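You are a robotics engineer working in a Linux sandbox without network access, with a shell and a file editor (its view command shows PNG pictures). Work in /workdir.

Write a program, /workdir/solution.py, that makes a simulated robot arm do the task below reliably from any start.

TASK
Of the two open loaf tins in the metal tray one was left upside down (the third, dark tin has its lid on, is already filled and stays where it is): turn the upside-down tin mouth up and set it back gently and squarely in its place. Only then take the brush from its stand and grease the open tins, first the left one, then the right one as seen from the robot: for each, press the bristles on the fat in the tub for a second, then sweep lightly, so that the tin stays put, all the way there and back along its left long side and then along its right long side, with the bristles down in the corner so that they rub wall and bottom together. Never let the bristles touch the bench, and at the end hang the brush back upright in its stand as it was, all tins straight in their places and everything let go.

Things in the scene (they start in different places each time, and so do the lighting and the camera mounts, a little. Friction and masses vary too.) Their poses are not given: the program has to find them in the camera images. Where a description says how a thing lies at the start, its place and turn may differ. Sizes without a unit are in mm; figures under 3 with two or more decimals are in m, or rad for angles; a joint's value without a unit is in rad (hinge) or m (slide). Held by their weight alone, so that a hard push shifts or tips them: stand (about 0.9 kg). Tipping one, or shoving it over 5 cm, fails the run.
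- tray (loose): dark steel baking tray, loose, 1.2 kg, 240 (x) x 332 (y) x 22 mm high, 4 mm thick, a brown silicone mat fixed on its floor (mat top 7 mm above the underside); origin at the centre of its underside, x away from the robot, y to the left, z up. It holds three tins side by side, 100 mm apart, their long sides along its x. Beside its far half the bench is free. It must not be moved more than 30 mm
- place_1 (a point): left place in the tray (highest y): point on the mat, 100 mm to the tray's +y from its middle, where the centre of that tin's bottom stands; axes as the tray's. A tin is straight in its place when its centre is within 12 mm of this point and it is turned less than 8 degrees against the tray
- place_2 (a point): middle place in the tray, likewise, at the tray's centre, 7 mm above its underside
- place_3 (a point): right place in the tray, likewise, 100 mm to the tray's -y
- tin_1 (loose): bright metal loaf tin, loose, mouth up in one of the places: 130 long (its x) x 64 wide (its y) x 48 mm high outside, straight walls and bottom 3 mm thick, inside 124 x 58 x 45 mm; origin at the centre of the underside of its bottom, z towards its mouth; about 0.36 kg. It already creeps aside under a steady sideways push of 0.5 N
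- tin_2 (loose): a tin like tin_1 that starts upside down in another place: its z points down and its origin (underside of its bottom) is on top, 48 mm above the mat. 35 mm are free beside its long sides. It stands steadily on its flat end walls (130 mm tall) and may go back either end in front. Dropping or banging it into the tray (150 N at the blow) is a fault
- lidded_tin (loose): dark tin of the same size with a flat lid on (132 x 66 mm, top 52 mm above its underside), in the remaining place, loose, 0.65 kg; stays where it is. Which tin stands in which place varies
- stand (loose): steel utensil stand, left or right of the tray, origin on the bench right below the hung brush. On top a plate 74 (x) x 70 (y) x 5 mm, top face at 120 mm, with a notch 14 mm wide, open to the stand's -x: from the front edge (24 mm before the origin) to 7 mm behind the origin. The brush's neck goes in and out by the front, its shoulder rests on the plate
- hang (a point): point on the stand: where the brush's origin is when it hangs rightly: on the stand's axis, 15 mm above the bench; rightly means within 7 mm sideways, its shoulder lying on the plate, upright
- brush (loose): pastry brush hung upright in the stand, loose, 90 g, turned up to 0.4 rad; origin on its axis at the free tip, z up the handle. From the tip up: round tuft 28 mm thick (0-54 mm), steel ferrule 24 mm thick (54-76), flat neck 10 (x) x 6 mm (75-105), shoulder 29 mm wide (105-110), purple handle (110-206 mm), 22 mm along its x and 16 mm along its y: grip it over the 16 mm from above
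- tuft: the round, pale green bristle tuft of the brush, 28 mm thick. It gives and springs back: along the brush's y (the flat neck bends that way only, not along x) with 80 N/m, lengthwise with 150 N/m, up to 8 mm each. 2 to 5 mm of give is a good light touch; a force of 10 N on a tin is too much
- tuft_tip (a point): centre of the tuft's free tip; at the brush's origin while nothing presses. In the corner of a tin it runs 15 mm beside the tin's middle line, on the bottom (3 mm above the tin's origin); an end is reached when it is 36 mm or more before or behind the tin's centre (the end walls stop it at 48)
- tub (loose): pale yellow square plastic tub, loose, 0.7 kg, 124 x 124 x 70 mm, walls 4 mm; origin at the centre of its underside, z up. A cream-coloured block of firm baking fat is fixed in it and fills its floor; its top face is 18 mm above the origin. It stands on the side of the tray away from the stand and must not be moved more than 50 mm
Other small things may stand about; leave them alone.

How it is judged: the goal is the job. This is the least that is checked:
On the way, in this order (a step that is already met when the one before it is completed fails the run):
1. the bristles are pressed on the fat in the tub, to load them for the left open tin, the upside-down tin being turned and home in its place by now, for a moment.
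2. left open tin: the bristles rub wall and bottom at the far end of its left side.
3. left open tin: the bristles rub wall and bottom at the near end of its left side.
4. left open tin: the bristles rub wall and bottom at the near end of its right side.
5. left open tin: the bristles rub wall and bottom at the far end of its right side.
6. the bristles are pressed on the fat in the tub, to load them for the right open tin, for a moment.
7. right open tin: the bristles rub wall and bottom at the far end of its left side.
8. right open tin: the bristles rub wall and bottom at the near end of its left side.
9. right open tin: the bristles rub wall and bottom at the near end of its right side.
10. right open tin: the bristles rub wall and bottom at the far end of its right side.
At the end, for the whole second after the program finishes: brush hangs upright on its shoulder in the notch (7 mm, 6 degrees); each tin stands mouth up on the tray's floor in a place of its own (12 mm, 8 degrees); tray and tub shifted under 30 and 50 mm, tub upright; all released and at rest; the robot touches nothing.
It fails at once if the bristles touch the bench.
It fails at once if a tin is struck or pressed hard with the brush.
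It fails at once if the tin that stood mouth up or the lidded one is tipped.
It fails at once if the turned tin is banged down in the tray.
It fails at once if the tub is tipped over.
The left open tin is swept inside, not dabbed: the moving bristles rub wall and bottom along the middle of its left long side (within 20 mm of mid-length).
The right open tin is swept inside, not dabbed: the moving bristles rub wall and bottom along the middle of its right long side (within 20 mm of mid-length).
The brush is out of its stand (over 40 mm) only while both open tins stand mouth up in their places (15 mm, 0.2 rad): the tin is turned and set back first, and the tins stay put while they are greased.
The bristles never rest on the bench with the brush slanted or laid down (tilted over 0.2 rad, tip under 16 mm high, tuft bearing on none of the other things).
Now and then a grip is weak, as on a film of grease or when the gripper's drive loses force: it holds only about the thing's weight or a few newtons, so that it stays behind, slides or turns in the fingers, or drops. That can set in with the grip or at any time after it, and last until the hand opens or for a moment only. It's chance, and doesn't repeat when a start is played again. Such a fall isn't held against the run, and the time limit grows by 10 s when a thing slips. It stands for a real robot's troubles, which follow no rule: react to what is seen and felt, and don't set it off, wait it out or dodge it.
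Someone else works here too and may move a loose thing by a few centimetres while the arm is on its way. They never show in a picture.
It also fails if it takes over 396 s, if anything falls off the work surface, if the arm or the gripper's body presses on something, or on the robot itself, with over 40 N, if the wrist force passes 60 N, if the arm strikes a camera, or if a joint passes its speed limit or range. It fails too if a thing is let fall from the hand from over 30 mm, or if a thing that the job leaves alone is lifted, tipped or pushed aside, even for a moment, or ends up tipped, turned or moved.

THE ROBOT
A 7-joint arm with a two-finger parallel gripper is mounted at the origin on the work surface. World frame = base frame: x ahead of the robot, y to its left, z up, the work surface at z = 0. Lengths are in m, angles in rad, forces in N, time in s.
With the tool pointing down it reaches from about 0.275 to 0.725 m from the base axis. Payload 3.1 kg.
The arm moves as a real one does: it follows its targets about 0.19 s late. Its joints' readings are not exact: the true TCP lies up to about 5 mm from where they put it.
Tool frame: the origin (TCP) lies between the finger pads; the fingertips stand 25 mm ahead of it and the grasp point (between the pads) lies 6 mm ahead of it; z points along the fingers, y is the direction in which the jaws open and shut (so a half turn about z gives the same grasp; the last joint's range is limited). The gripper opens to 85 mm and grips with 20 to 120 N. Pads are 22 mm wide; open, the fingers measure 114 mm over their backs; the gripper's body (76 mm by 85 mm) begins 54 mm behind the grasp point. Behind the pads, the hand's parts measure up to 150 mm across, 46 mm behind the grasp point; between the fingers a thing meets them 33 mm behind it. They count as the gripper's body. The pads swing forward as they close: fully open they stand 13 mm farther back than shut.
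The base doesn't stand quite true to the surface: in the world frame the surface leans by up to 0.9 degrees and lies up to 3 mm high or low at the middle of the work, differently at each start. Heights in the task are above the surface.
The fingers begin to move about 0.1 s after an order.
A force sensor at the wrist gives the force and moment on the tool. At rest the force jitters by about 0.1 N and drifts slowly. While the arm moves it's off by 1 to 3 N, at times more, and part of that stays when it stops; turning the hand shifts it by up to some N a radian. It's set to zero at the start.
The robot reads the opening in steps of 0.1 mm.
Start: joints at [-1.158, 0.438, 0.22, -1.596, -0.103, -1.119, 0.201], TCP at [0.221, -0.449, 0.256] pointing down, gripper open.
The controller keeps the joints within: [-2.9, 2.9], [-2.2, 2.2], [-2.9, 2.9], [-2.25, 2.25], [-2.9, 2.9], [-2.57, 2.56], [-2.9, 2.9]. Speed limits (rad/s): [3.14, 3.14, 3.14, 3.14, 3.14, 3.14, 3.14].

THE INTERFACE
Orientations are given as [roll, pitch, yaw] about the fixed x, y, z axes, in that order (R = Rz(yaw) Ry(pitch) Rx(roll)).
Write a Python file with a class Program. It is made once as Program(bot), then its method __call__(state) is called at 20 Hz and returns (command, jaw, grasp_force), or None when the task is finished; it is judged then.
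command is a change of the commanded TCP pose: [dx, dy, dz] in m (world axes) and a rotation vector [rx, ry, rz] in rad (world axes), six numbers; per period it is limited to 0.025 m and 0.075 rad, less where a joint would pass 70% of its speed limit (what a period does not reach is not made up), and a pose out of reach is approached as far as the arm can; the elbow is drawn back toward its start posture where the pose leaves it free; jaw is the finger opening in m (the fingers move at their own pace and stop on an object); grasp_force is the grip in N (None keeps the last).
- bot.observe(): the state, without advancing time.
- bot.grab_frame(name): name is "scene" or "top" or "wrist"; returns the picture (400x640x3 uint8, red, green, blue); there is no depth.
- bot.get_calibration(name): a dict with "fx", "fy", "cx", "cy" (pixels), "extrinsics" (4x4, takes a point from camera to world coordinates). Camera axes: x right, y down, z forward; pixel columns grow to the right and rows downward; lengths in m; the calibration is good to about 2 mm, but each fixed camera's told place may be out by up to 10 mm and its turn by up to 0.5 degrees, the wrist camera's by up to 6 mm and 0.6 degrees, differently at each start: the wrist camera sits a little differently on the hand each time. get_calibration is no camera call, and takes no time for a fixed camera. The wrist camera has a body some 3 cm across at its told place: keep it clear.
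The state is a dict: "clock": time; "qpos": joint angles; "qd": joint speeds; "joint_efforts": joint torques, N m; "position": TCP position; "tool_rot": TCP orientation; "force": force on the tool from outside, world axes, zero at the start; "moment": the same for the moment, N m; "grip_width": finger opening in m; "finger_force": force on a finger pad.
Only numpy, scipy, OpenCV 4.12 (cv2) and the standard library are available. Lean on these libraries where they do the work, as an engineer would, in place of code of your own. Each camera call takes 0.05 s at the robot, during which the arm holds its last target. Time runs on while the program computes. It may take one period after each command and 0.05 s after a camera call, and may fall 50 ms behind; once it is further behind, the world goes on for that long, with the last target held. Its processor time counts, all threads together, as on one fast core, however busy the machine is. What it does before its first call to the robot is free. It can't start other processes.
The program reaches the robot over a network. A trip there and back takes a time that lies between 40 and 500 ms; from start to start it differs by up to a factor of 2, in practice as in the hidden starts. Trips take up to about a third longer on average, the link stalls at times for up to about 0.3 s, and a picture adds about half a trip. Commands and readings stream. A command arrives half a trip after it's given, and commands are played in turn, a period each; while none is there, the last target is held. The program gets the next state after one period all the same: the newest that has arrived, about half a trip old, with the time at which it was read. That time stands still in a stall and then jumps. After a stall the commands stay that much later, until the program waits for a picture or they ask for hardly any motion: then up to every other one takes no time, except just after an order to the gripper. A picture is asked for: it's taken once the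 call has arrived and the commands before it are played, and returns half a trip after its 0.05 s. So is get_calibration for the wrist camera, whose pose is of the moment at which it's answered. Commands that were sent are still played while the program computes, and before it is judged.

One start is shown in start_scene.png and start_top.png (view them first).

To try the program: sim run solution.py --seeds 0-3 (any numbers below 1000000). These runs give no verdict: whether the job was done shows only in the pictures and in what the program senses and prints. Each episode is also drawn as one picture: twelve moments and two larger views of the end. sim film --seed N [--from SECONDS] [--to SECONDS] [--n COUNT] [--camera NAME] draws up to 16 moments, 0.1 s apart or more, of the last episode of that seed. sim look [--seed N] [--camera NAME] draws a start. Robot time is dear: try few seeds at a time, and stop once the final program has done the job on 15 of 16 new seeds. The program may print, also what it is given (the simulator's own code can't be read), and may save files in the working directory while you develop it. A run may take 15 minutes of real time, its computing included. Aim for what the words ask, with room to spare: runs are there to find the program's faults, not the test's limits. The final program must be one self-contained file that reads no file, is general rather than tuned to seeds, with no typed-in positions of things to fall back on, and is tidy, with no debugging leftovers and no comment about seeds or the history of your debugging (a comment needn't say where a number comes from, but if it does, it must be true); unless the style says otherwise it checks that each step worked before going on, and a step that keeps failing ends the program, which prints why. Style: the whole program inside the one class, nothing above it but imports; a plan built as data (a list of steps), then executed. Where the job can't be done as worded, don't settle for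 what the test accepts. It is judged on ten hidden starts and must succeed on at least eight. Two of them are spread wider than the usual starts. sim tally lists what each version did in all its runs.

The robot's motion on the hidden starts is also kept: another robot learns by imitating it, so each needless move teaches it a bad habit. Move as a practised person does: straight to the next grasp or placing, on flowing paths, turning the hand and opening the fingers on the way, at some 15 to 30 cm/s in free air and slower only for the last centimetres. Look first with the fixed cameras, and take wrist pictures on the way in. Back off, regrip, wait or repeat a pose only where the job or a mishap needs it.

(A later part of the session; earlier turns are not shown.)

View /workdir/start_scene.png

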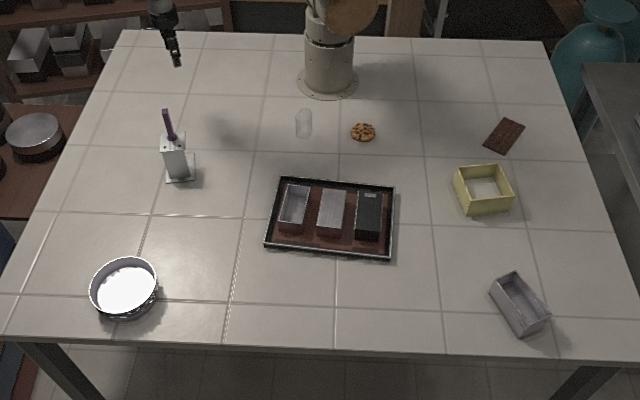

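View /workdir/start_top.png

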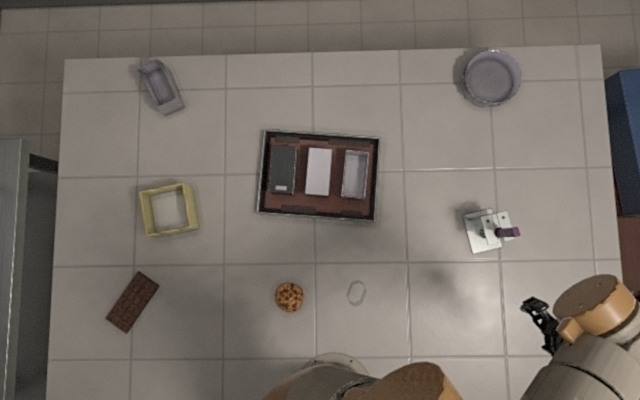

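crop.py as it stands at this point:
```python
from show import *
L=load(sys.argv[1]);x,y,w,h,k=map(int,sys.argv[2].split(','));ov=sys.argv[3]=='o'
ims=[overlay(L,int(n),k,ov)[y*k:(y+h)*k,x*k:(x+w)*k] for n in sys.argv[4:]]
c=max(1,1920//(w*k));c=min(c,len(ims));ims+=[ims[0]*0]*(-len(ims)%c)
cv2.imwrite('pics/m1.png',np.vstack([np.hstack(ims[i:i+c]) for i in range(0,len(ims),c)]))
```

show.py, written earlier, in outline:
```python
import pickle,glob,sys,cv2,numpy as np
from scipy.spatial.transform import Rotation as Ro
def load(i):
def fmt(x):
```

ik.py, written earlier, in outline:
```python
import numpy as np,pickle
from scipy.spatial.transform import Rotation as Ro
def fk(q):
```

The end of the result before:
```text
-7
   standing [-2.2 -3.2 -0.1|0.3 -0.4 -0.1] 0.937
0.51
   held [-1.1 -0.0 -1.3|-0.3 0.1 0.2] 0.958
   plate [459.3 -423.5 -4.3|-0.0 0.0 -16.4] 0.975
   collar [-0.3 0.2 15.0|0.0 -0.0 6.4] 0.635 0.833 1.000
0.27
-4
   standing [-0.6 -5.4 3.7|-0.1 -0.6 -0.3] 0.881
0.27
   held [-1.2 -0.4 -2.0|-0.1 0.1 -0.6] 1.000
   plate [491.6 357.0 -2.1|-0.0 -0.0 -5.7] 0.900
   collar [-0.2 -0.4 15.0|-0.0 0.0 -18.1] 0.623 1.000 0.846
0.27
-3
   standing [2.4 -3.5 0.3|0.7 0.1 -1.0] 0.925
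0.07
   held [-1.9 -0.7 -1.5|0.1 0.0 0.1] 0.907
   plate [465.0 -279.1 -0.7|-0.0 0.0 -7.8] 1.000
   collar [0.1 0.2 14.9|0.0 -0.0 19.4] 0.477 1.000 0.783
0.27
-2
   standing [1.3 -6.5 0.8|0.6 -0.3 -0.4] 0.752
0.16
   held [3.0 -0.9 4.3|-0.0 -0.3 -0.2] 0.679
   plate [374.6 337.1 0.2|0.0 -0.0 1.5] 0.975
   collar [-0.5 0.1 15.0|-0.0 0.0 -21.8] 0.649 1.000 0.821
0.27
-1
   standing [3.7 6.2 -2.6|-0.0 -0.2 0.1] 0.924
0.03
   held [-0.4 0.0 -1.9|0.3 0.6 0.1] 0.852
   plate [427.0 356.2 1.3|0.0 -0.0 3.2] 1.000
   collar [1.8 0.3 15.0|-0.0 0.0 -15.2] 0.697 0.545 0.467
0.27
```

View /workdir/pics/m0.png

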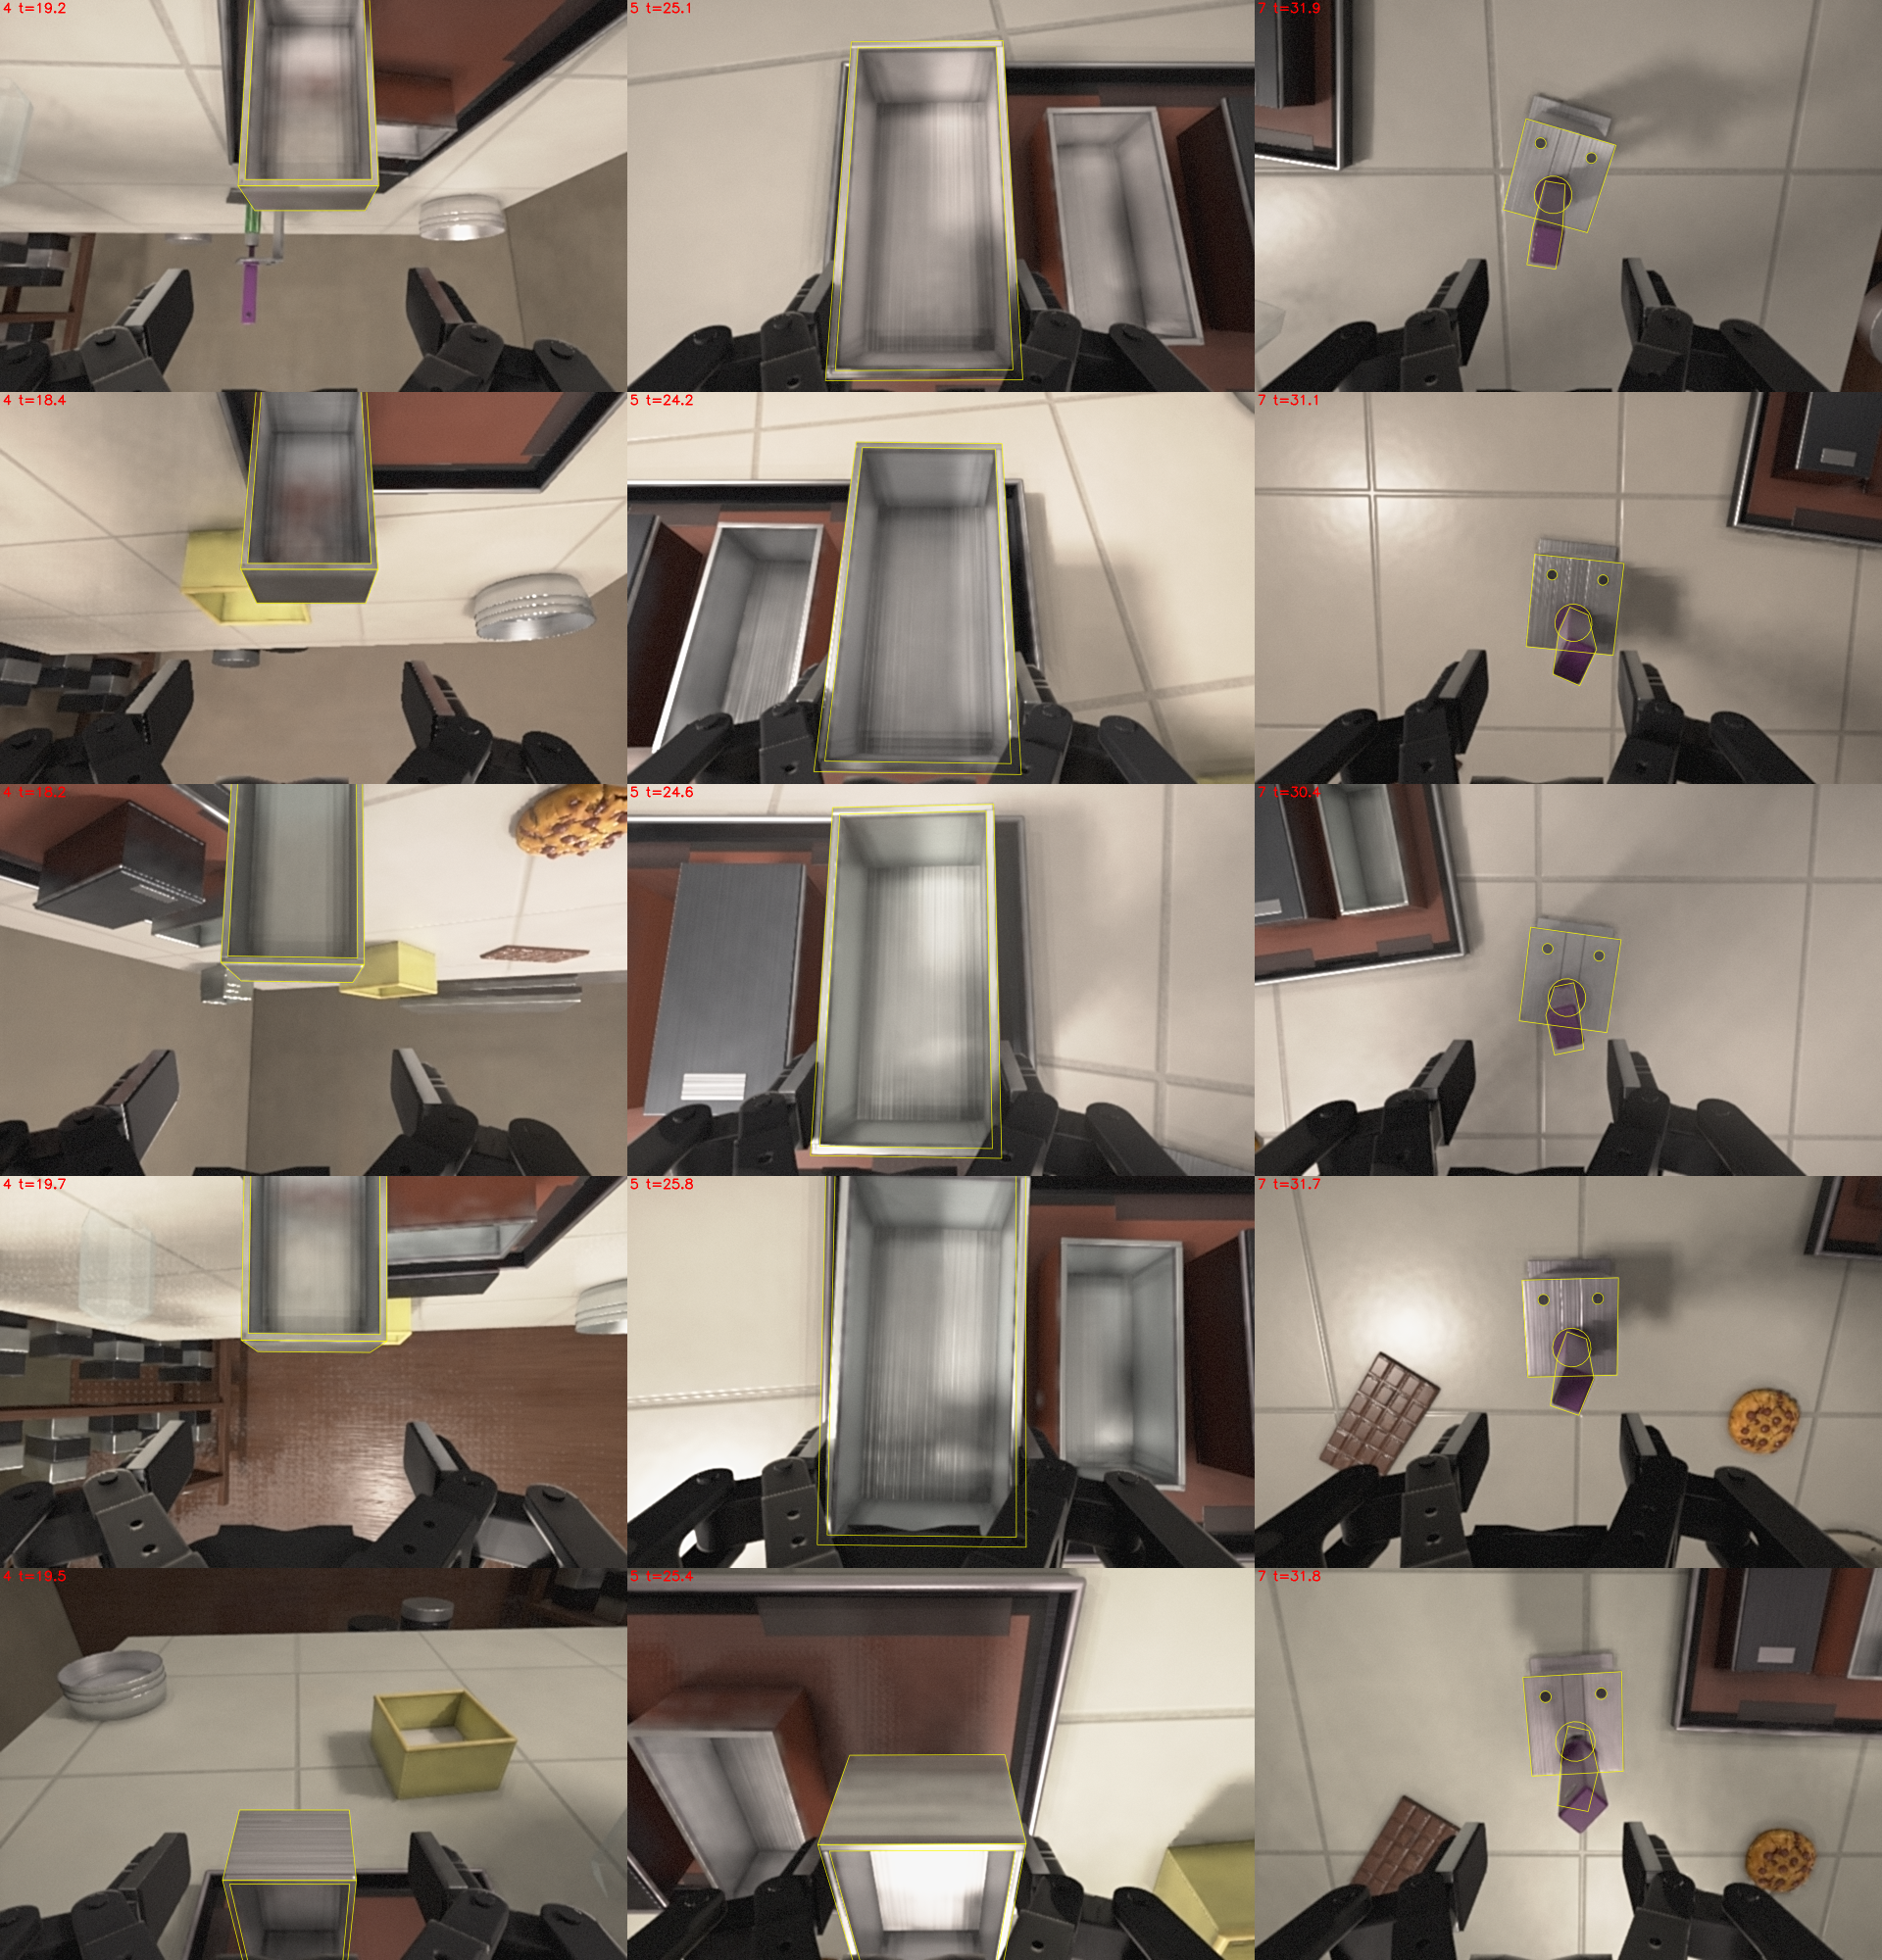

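```bash
cd /workdir; sim film --seed 6 --from 7 --to 26 --n 16 --camera top; python3 crop.py -1 130,195,100,80,8 n 0 6
```

View /workdir/pics/m1.png

```text
picture: /workdir/pics/part_0_6.png
```

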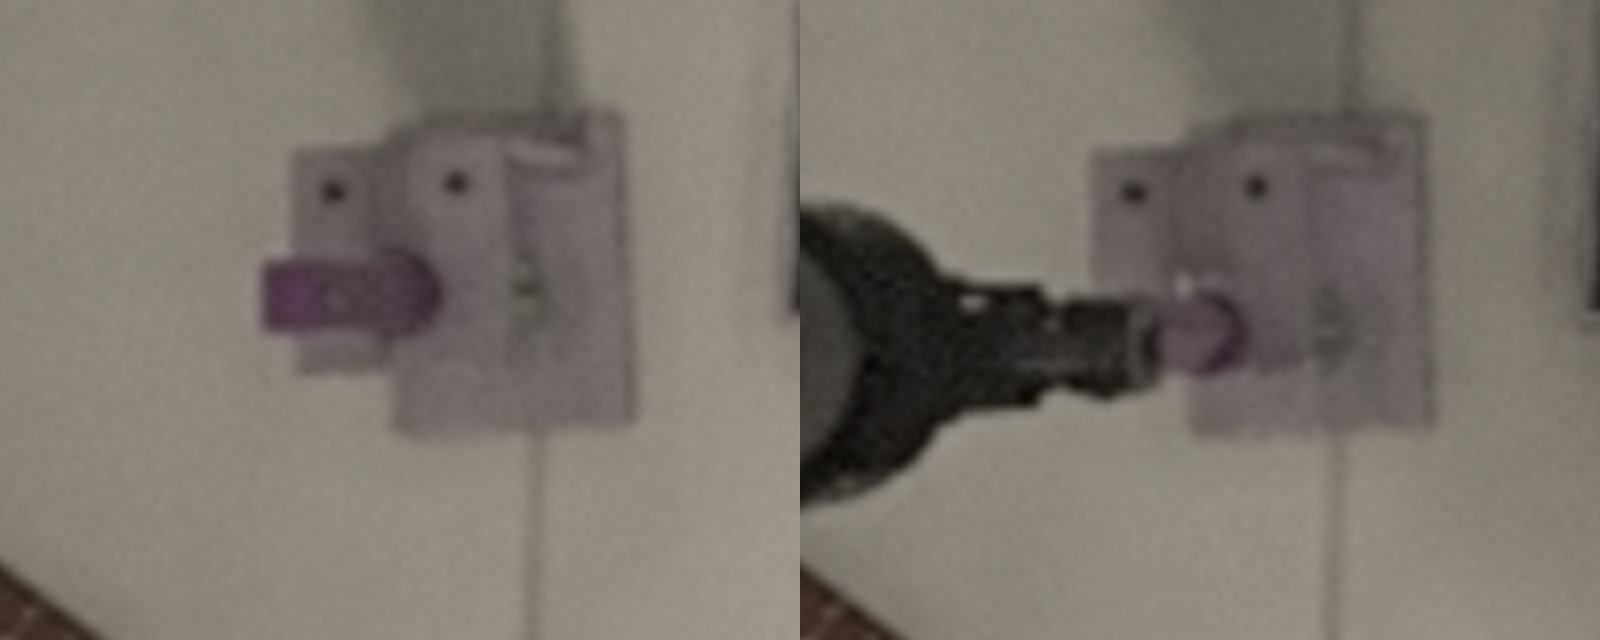

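View /workdir/pics/part_0_6.png

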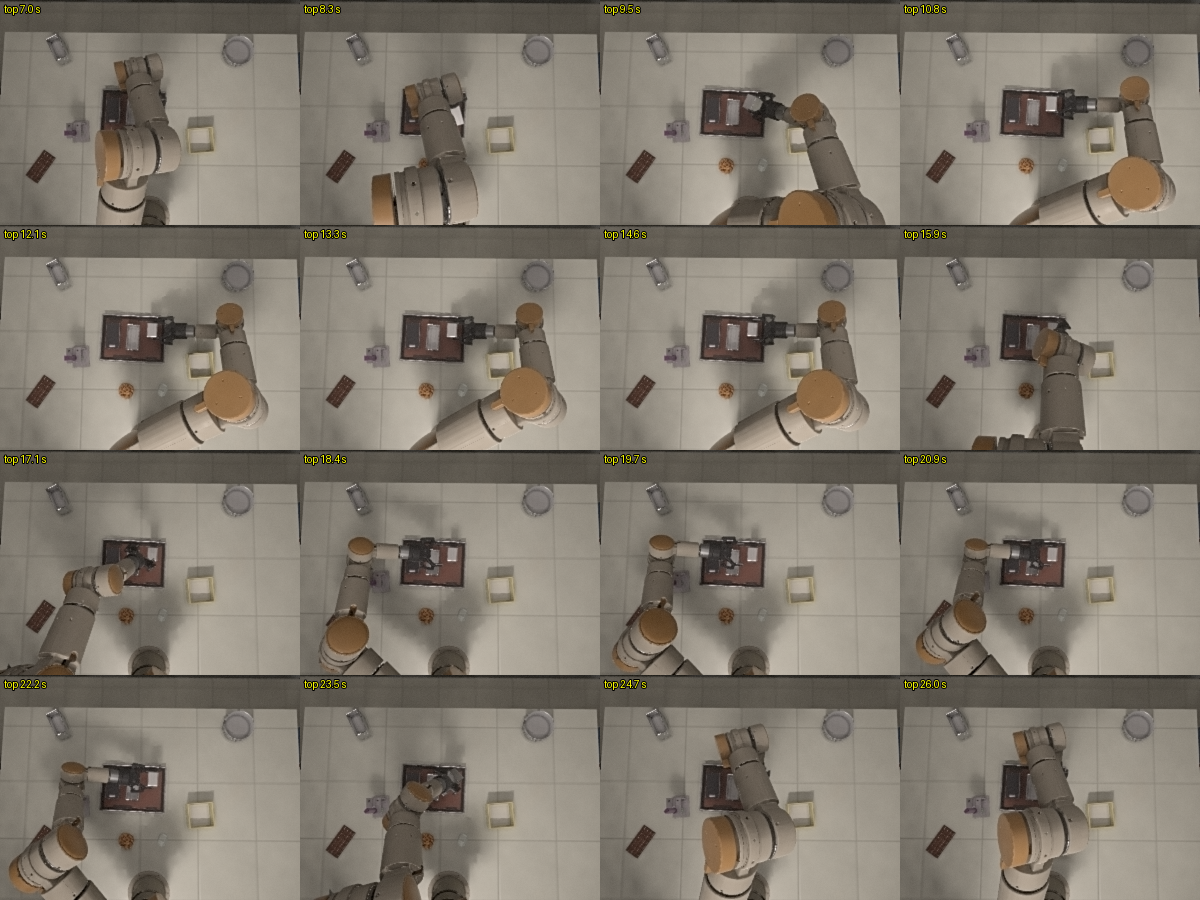

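```bash
cd /workdir; cat > t11.py <<'E'
from show import *
from ik import *
np.set_printoptions(precision=3,suppress=True,linewidth=200)
A=[];B=[];C=[];QQ=[]
for i in (-7,-4,-3,-2,-1):
    L=load(i);S=[s[0] for s in L['states']];t=np.array([s['clock'] for s in S]);q=np.array([s['qpos'] for s in S])
    pt=np.array([p[3]['clock'] for p in L['pics']])
    for j in range(0,len(S)-10,5):
        if abs(t[j+10]-t[j]-.5)>.02 or np.any((t[j]-pt>-1)&(t[j]-pt<1)):continue
        a=np.zeros(7);b=np.zeros(7);c=np.zeros(7);n0=None
        for m in range(j,j+10):
            qq=(q[m]+q[m+1])/2;n=np.linalg.svd(fk(qq)[2])[2][-1];n*=np.sign(n[2] if n0 is None else n@n0);n0=n
            a+=n*(Q0-qq)*.05;b+=n*(q[m+1]-q[m]);c+=n*.05
        A.append(a);B.append(b);C.append(c);QQ.append(q[j+5])
    if i==-1:
        b=noted=[a for t_,n,a in L['notes'] if a[0]=='survey'][0][3][:3,3]+[0,0,.22]
        for s in S[200:520:8]:
            ps=fk(s['qpos'])[3];u=np.linspace(ps[4],ps[5],20);print('%.1f'%s['clock'],s['qpos'],ps[3],ps[4],ps[5],'%.3f'%np.linalg.norm(u-b,axis=1).min())
A,B,C=map(np.array,(A,B,C));y=B.sum(1)
for name,X in (('one',A.sum(1)[:,None]),('gains',A),('gains+w',np.c_[A,B[:,[0,1,3,4,5,6]]]),('gains+c',np.c_[A,C]),('2-6',A[:,1:6].sum(1)[:,None]),('1-6',A[:,:6].sum(1)[:,None]),('2-4',A[:,1:4].sum(1)[:,None])):
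    x=np.linalg.lstsq(X,y,rcond=None)[0];print(name,x,y.std(),(X@x-y).std())
E
python3 t11.py
```

```text
11.8 [-1.01   1.193  0.947 -1.264  0.287 -1.385 -1.956] [ 0.307 -0.264  0.52 ] [ 0.274 -0.321  0.445] [ 0.572 -0.321  0.312] 0.702
12.2 [-0.995  1.208  0.922 -1.245  0.288 -1.384 -1.976] [ 0.312 -0.262  0.514] [ 0.277 -0.318  0.44 ] [ 0.573 -0.321  0.302] 0.700
12.6 [-0.984  1.208  0.903 -1.236  0.304 -1.391 -1.987] [ 0.315 -0.258  0.514] [ 0.279 -0.315  0.441] [ 0.574 -0.321  0.301] 0.699
12.9 [-0.975  1.208  0.888 -1.227  0.314 -1.396 -1.996] [ 0.317 -0.255  0.514] [ 0.281 -0.313  0.442] [ 0.575 -0.321  0.299] 0.699
13.3 [-0.968  1.212  0.876 -1.219  0.322 -1.4   -2.004] [ 0.32  -0.253  0.512] [ 0.282 -0.312  0.441] [ 0.575 -0.322  0.296] 0.698
13.8 [-0.961  1.213  0.866 -1.215  0.329 -1.403 -2.01 ] [ 0.321 -0.252  0.512] [ 0.284 -0.31   0.441] [ 0.576 -0.321  0.295] 0.697
14.2 [-0.957  1.212  0.857 -1.211  0.336 -1.405 -2.014] [ 0.322 -0.25   0.512] [ 0.284 -0.309  0.442] [ 0.576 -0.321  0.295] 0.697
14.6 [-0.956  1.158  0.854 -1.227  0.37  -1.416 -2.   ] [ 0.318 -0.243  0.533] [ 0.282 -0.305  0.464] [ 0.576 -0.32   0.323] 0.700
14.9 [-0.961  0.966  0.787 -1.405  0.485 -1.261 -1.992] [ 0.294 -0.213  0.603] [ 0.26  -0.286  0.545] [ 0.546 -0.297  0.388] 0.694
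15.3 [-0.864  0.676  0.625 -1.693  0.647 -0.897 -1.909] [ 0.26  -0.121  0.691] [ 0.228 -0.208  0.655] [ 0.49  -0.221  0.459] 0.638
15.8 [-0.489  0.466  0.366 -1.815  0.542 -0.615 -1.362] [0.221 0.017 0.738] [ 0.206 -0.079  0.722] [ 0.461 -0.087  0.519] 0.544
16.1 [-0.028  0.463  0.032 -1.804  0.296 -0.487 -0.603] [0.189 0.114 0.739] [0.189 0.015 0.737] [0.44  0.018 0.528] 0.465
16.6 [ 0.396  0.598 -0.33  -1.755  0.22  -0.413  0.072] [0.17  0.201 0.71 ] [0.182 0.104 0.728] [0.423 0.092 0.508] 0.398
16.9 [ 0.672  0.807 -0.595 -1.619  0.216 -0.516  0.678] [0.161 0.281 0.654] [0.182 0.192 0.694] [0.434 0.158 0.488] 0.340
17.4 [ 0.898  1.086 -0.809 -1.541  0.199 -0.564  1.216] [0.136 0.363 0.56 ] [0.169 0.294 0.624] [0.425 0.235 0.429] 0.247
17.8 [ 0.974  1.341 -0.917 -1.375  0.12  -0.782  1.661] [0.129 0.403 0.461] [0.169 0.354 0.538] [0.439 0.299 0.362] 0.159
18.1 [ 0.9    1.525 -0.873 -1.047 -0.052 -1.221  2.024] [0.165 0.4   0.385] [0.213 0.358 0.461] [0.49  0.357 0.287] 0.094
18.6 [ 0.795  1.59  -0.749 -0.818 -0.202 -1.52   2.17 ] [0.206 0.381 0.358] [0.259 0.331 0.426] [0.529 0.374 0.247] 0.082
18.9 [ 0.775  1.561 -0.651 -0.82  -0.311 -1.557  2.221] [0.214 0.377 0.37 ] [0.269 0.32  0.43 ] [0.531 0.374 0.243] 0.083
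19.8 [ 0.755  1.505 -0.529 -0.86  -0.43  -1.578  2.278] [0.221 0.372 0.393] [0.277 0.307 0.443] [0.528 0.371 0.244] 0.085
20.2 [ 0.724  1.491 -0.477 -0.932 -0.486 -1.522  2.328] [0.232 0.365 0.399] [0.288 0.296 0.445] [0.527 0.347 0.228] 0.082
20.6 [ 0.694  1.517 -0.405 -0.951 -0.546 -1.493  2.394] [0.244 0.358 0.388] [0.3   0.286 0.427] [0.523 0.335 0.193] 0.071
21.0 [ 0.677  1.508 -0.351 -0.964 -0.596 -1.503  2.426] [0.249 0.353 0.392] [0.306 0.279 0.426] [0.521 0.334 0.186] 0.070
21.4 [ 0.663  1.484 -0.306 -0.981 -0.639 -1.517  2.449] [0.254 0.35  0.402] [0.31  0.273 0.432] [0.521 0.334 0.19 ] 0.073
21.8 [ 0.651  1.463 -0.268 -1.    -0.671 -1.528  2.463] [0.257 0.346 0.411] [0.313 0.268 0.437] [0.52  0.333 0.192] 0.075
22.2 [ 0.648  1.387 -0.255 -1.048 -0.698 -1.543  2.45 ] [0.255 0.342 0.442] [0.309 0.263 0.467] [0.52  0.333 0.227] 0.091
22.6 [ 0.678  1.193 -0.272 -1.31  -0.723 -1.305  2.425] [0.227 0.336 0.52 ] [0.279 0.255 0.545] [0.481 0.309 0.293] 0.110
23.0 [ 0.667  0.925 -0.295 -1.665 -0.795 -0.856  2.29 ] [0.188 0.3   0.617] [0.233 0.214 0.64 ] [0.419 0.241 0.372] 0.198
23.4 [ 0.416  0.675 -0.14  -1.836 -0.751 -0.601  1.831] [0.19  0.214 0.691] [0.22 0.12 0.7 ] [0.412 0.157 0.438] 0.303
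23.8 [-0.027  0.58   0.256 -1.789 -0.481 -0.708  1.135] [0.231 0.113 0.715] [0.25  0.017 0.701] [0.471 0.091 0.473] 0.377
24.2 [-0.269  0.716  0.522 -1.527 -0.367 -1.08   0.654] [0.295 0.042 0.68 ] [ 0.309 -0.051  0.648] [0.567 0.047 0.473] 0.432
24.6 [-0.296  0.916  0.644 -1.23  -0.422 -1.443  0.429] [0.351 0.018 0.62 ] [ 0.362 -0.069  0.572] [0.643 0.039 0.444] 0.454
25.0 [-0.267  0.967  0.643 -1.145 -0.43  -1.516  0.375] [0.362 0.025 0.603] [ 0.374 -0.061  0.553] [0.659 0.046 0.434] 0.452
25.8 [-0.246  0.976  0.607 -1.123 -0.404 -1.516  0.356] [0.364 0.032 0.599] [ 0.375 -0.055  0.552] [0.661 0.047 0.431] 0.451
26.2 [-0.228  0.999  0.573 -1.129 -0.4   -1.466  0.351] [0.368 0.037 0.591] [ 0.378 -0.051  0.546] [0.659 0.048 0.413] 0.441
26.6 [-0.211  1.037  0.54  -1.14  -0.402 -1.409  0.345] [0.376 0.042 0.578] [ 0.383 -0.047  0.534] [0.657 0.05  0.384] 0.426
27.0 [-0.2    1.048  0.52  -1.132 -0.397 -1.398  0.337] [0.378 0.045 0.574] [ 0.385 -0.044  0.531] [0.657 0.05  0.378] 0.423
27.4 [-0.192  1.052  0.506 -1.124 -0.385 -1.396  0.33 ] [0.378 0.048 0.573] [ 0.385 -0.042  0.531] [0.658 0.051 0.377] 0.423
27.8 [-0.185  1.057  0.493 -1.117 -0.377 -1.393  0.324] [0.379 0.051 0.571] [ 0.385 -0.04   0.53 ] [0.658 0.051 0.375] 0.422
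28.2 [-0.179  1.06   0.483 -1.112 -0.37  -1.39   0.318] [0.379 0.053 0.57 ] [ 0.385 -0.038  0.529] [0.659 0.051 0.374] 0.422
one [0.056] 0.049456121224717896 0.047400100282187704
gains [0.001 0.462 0.503 0.517 0.48  0.654 0.021] 0.049456121224717896 0.008170796003924816
gains+w [0.    0.478 0.444 0.438 0.452 0.615 0.013 0.135 0.274 0.004 0.101 0.158 0.072] 0.049456121224717896 0.0068992726529609775
gains+c [ 0.013  0.66   0.634  0.523  0.567  0.61   0.017 -0.156  0.328 -0.155 -0.399  0.055 -0.09  -0.038] 0.049456121224717896 0.007575459232975239
2-6 [0.504] 0.049456121224717896 0.009862700564092178
1-6 [0.072] 0.049456121224717896 0.045047711841940945
2-4 [0.356] 0.049456121224717896 0.038536459328107404
```

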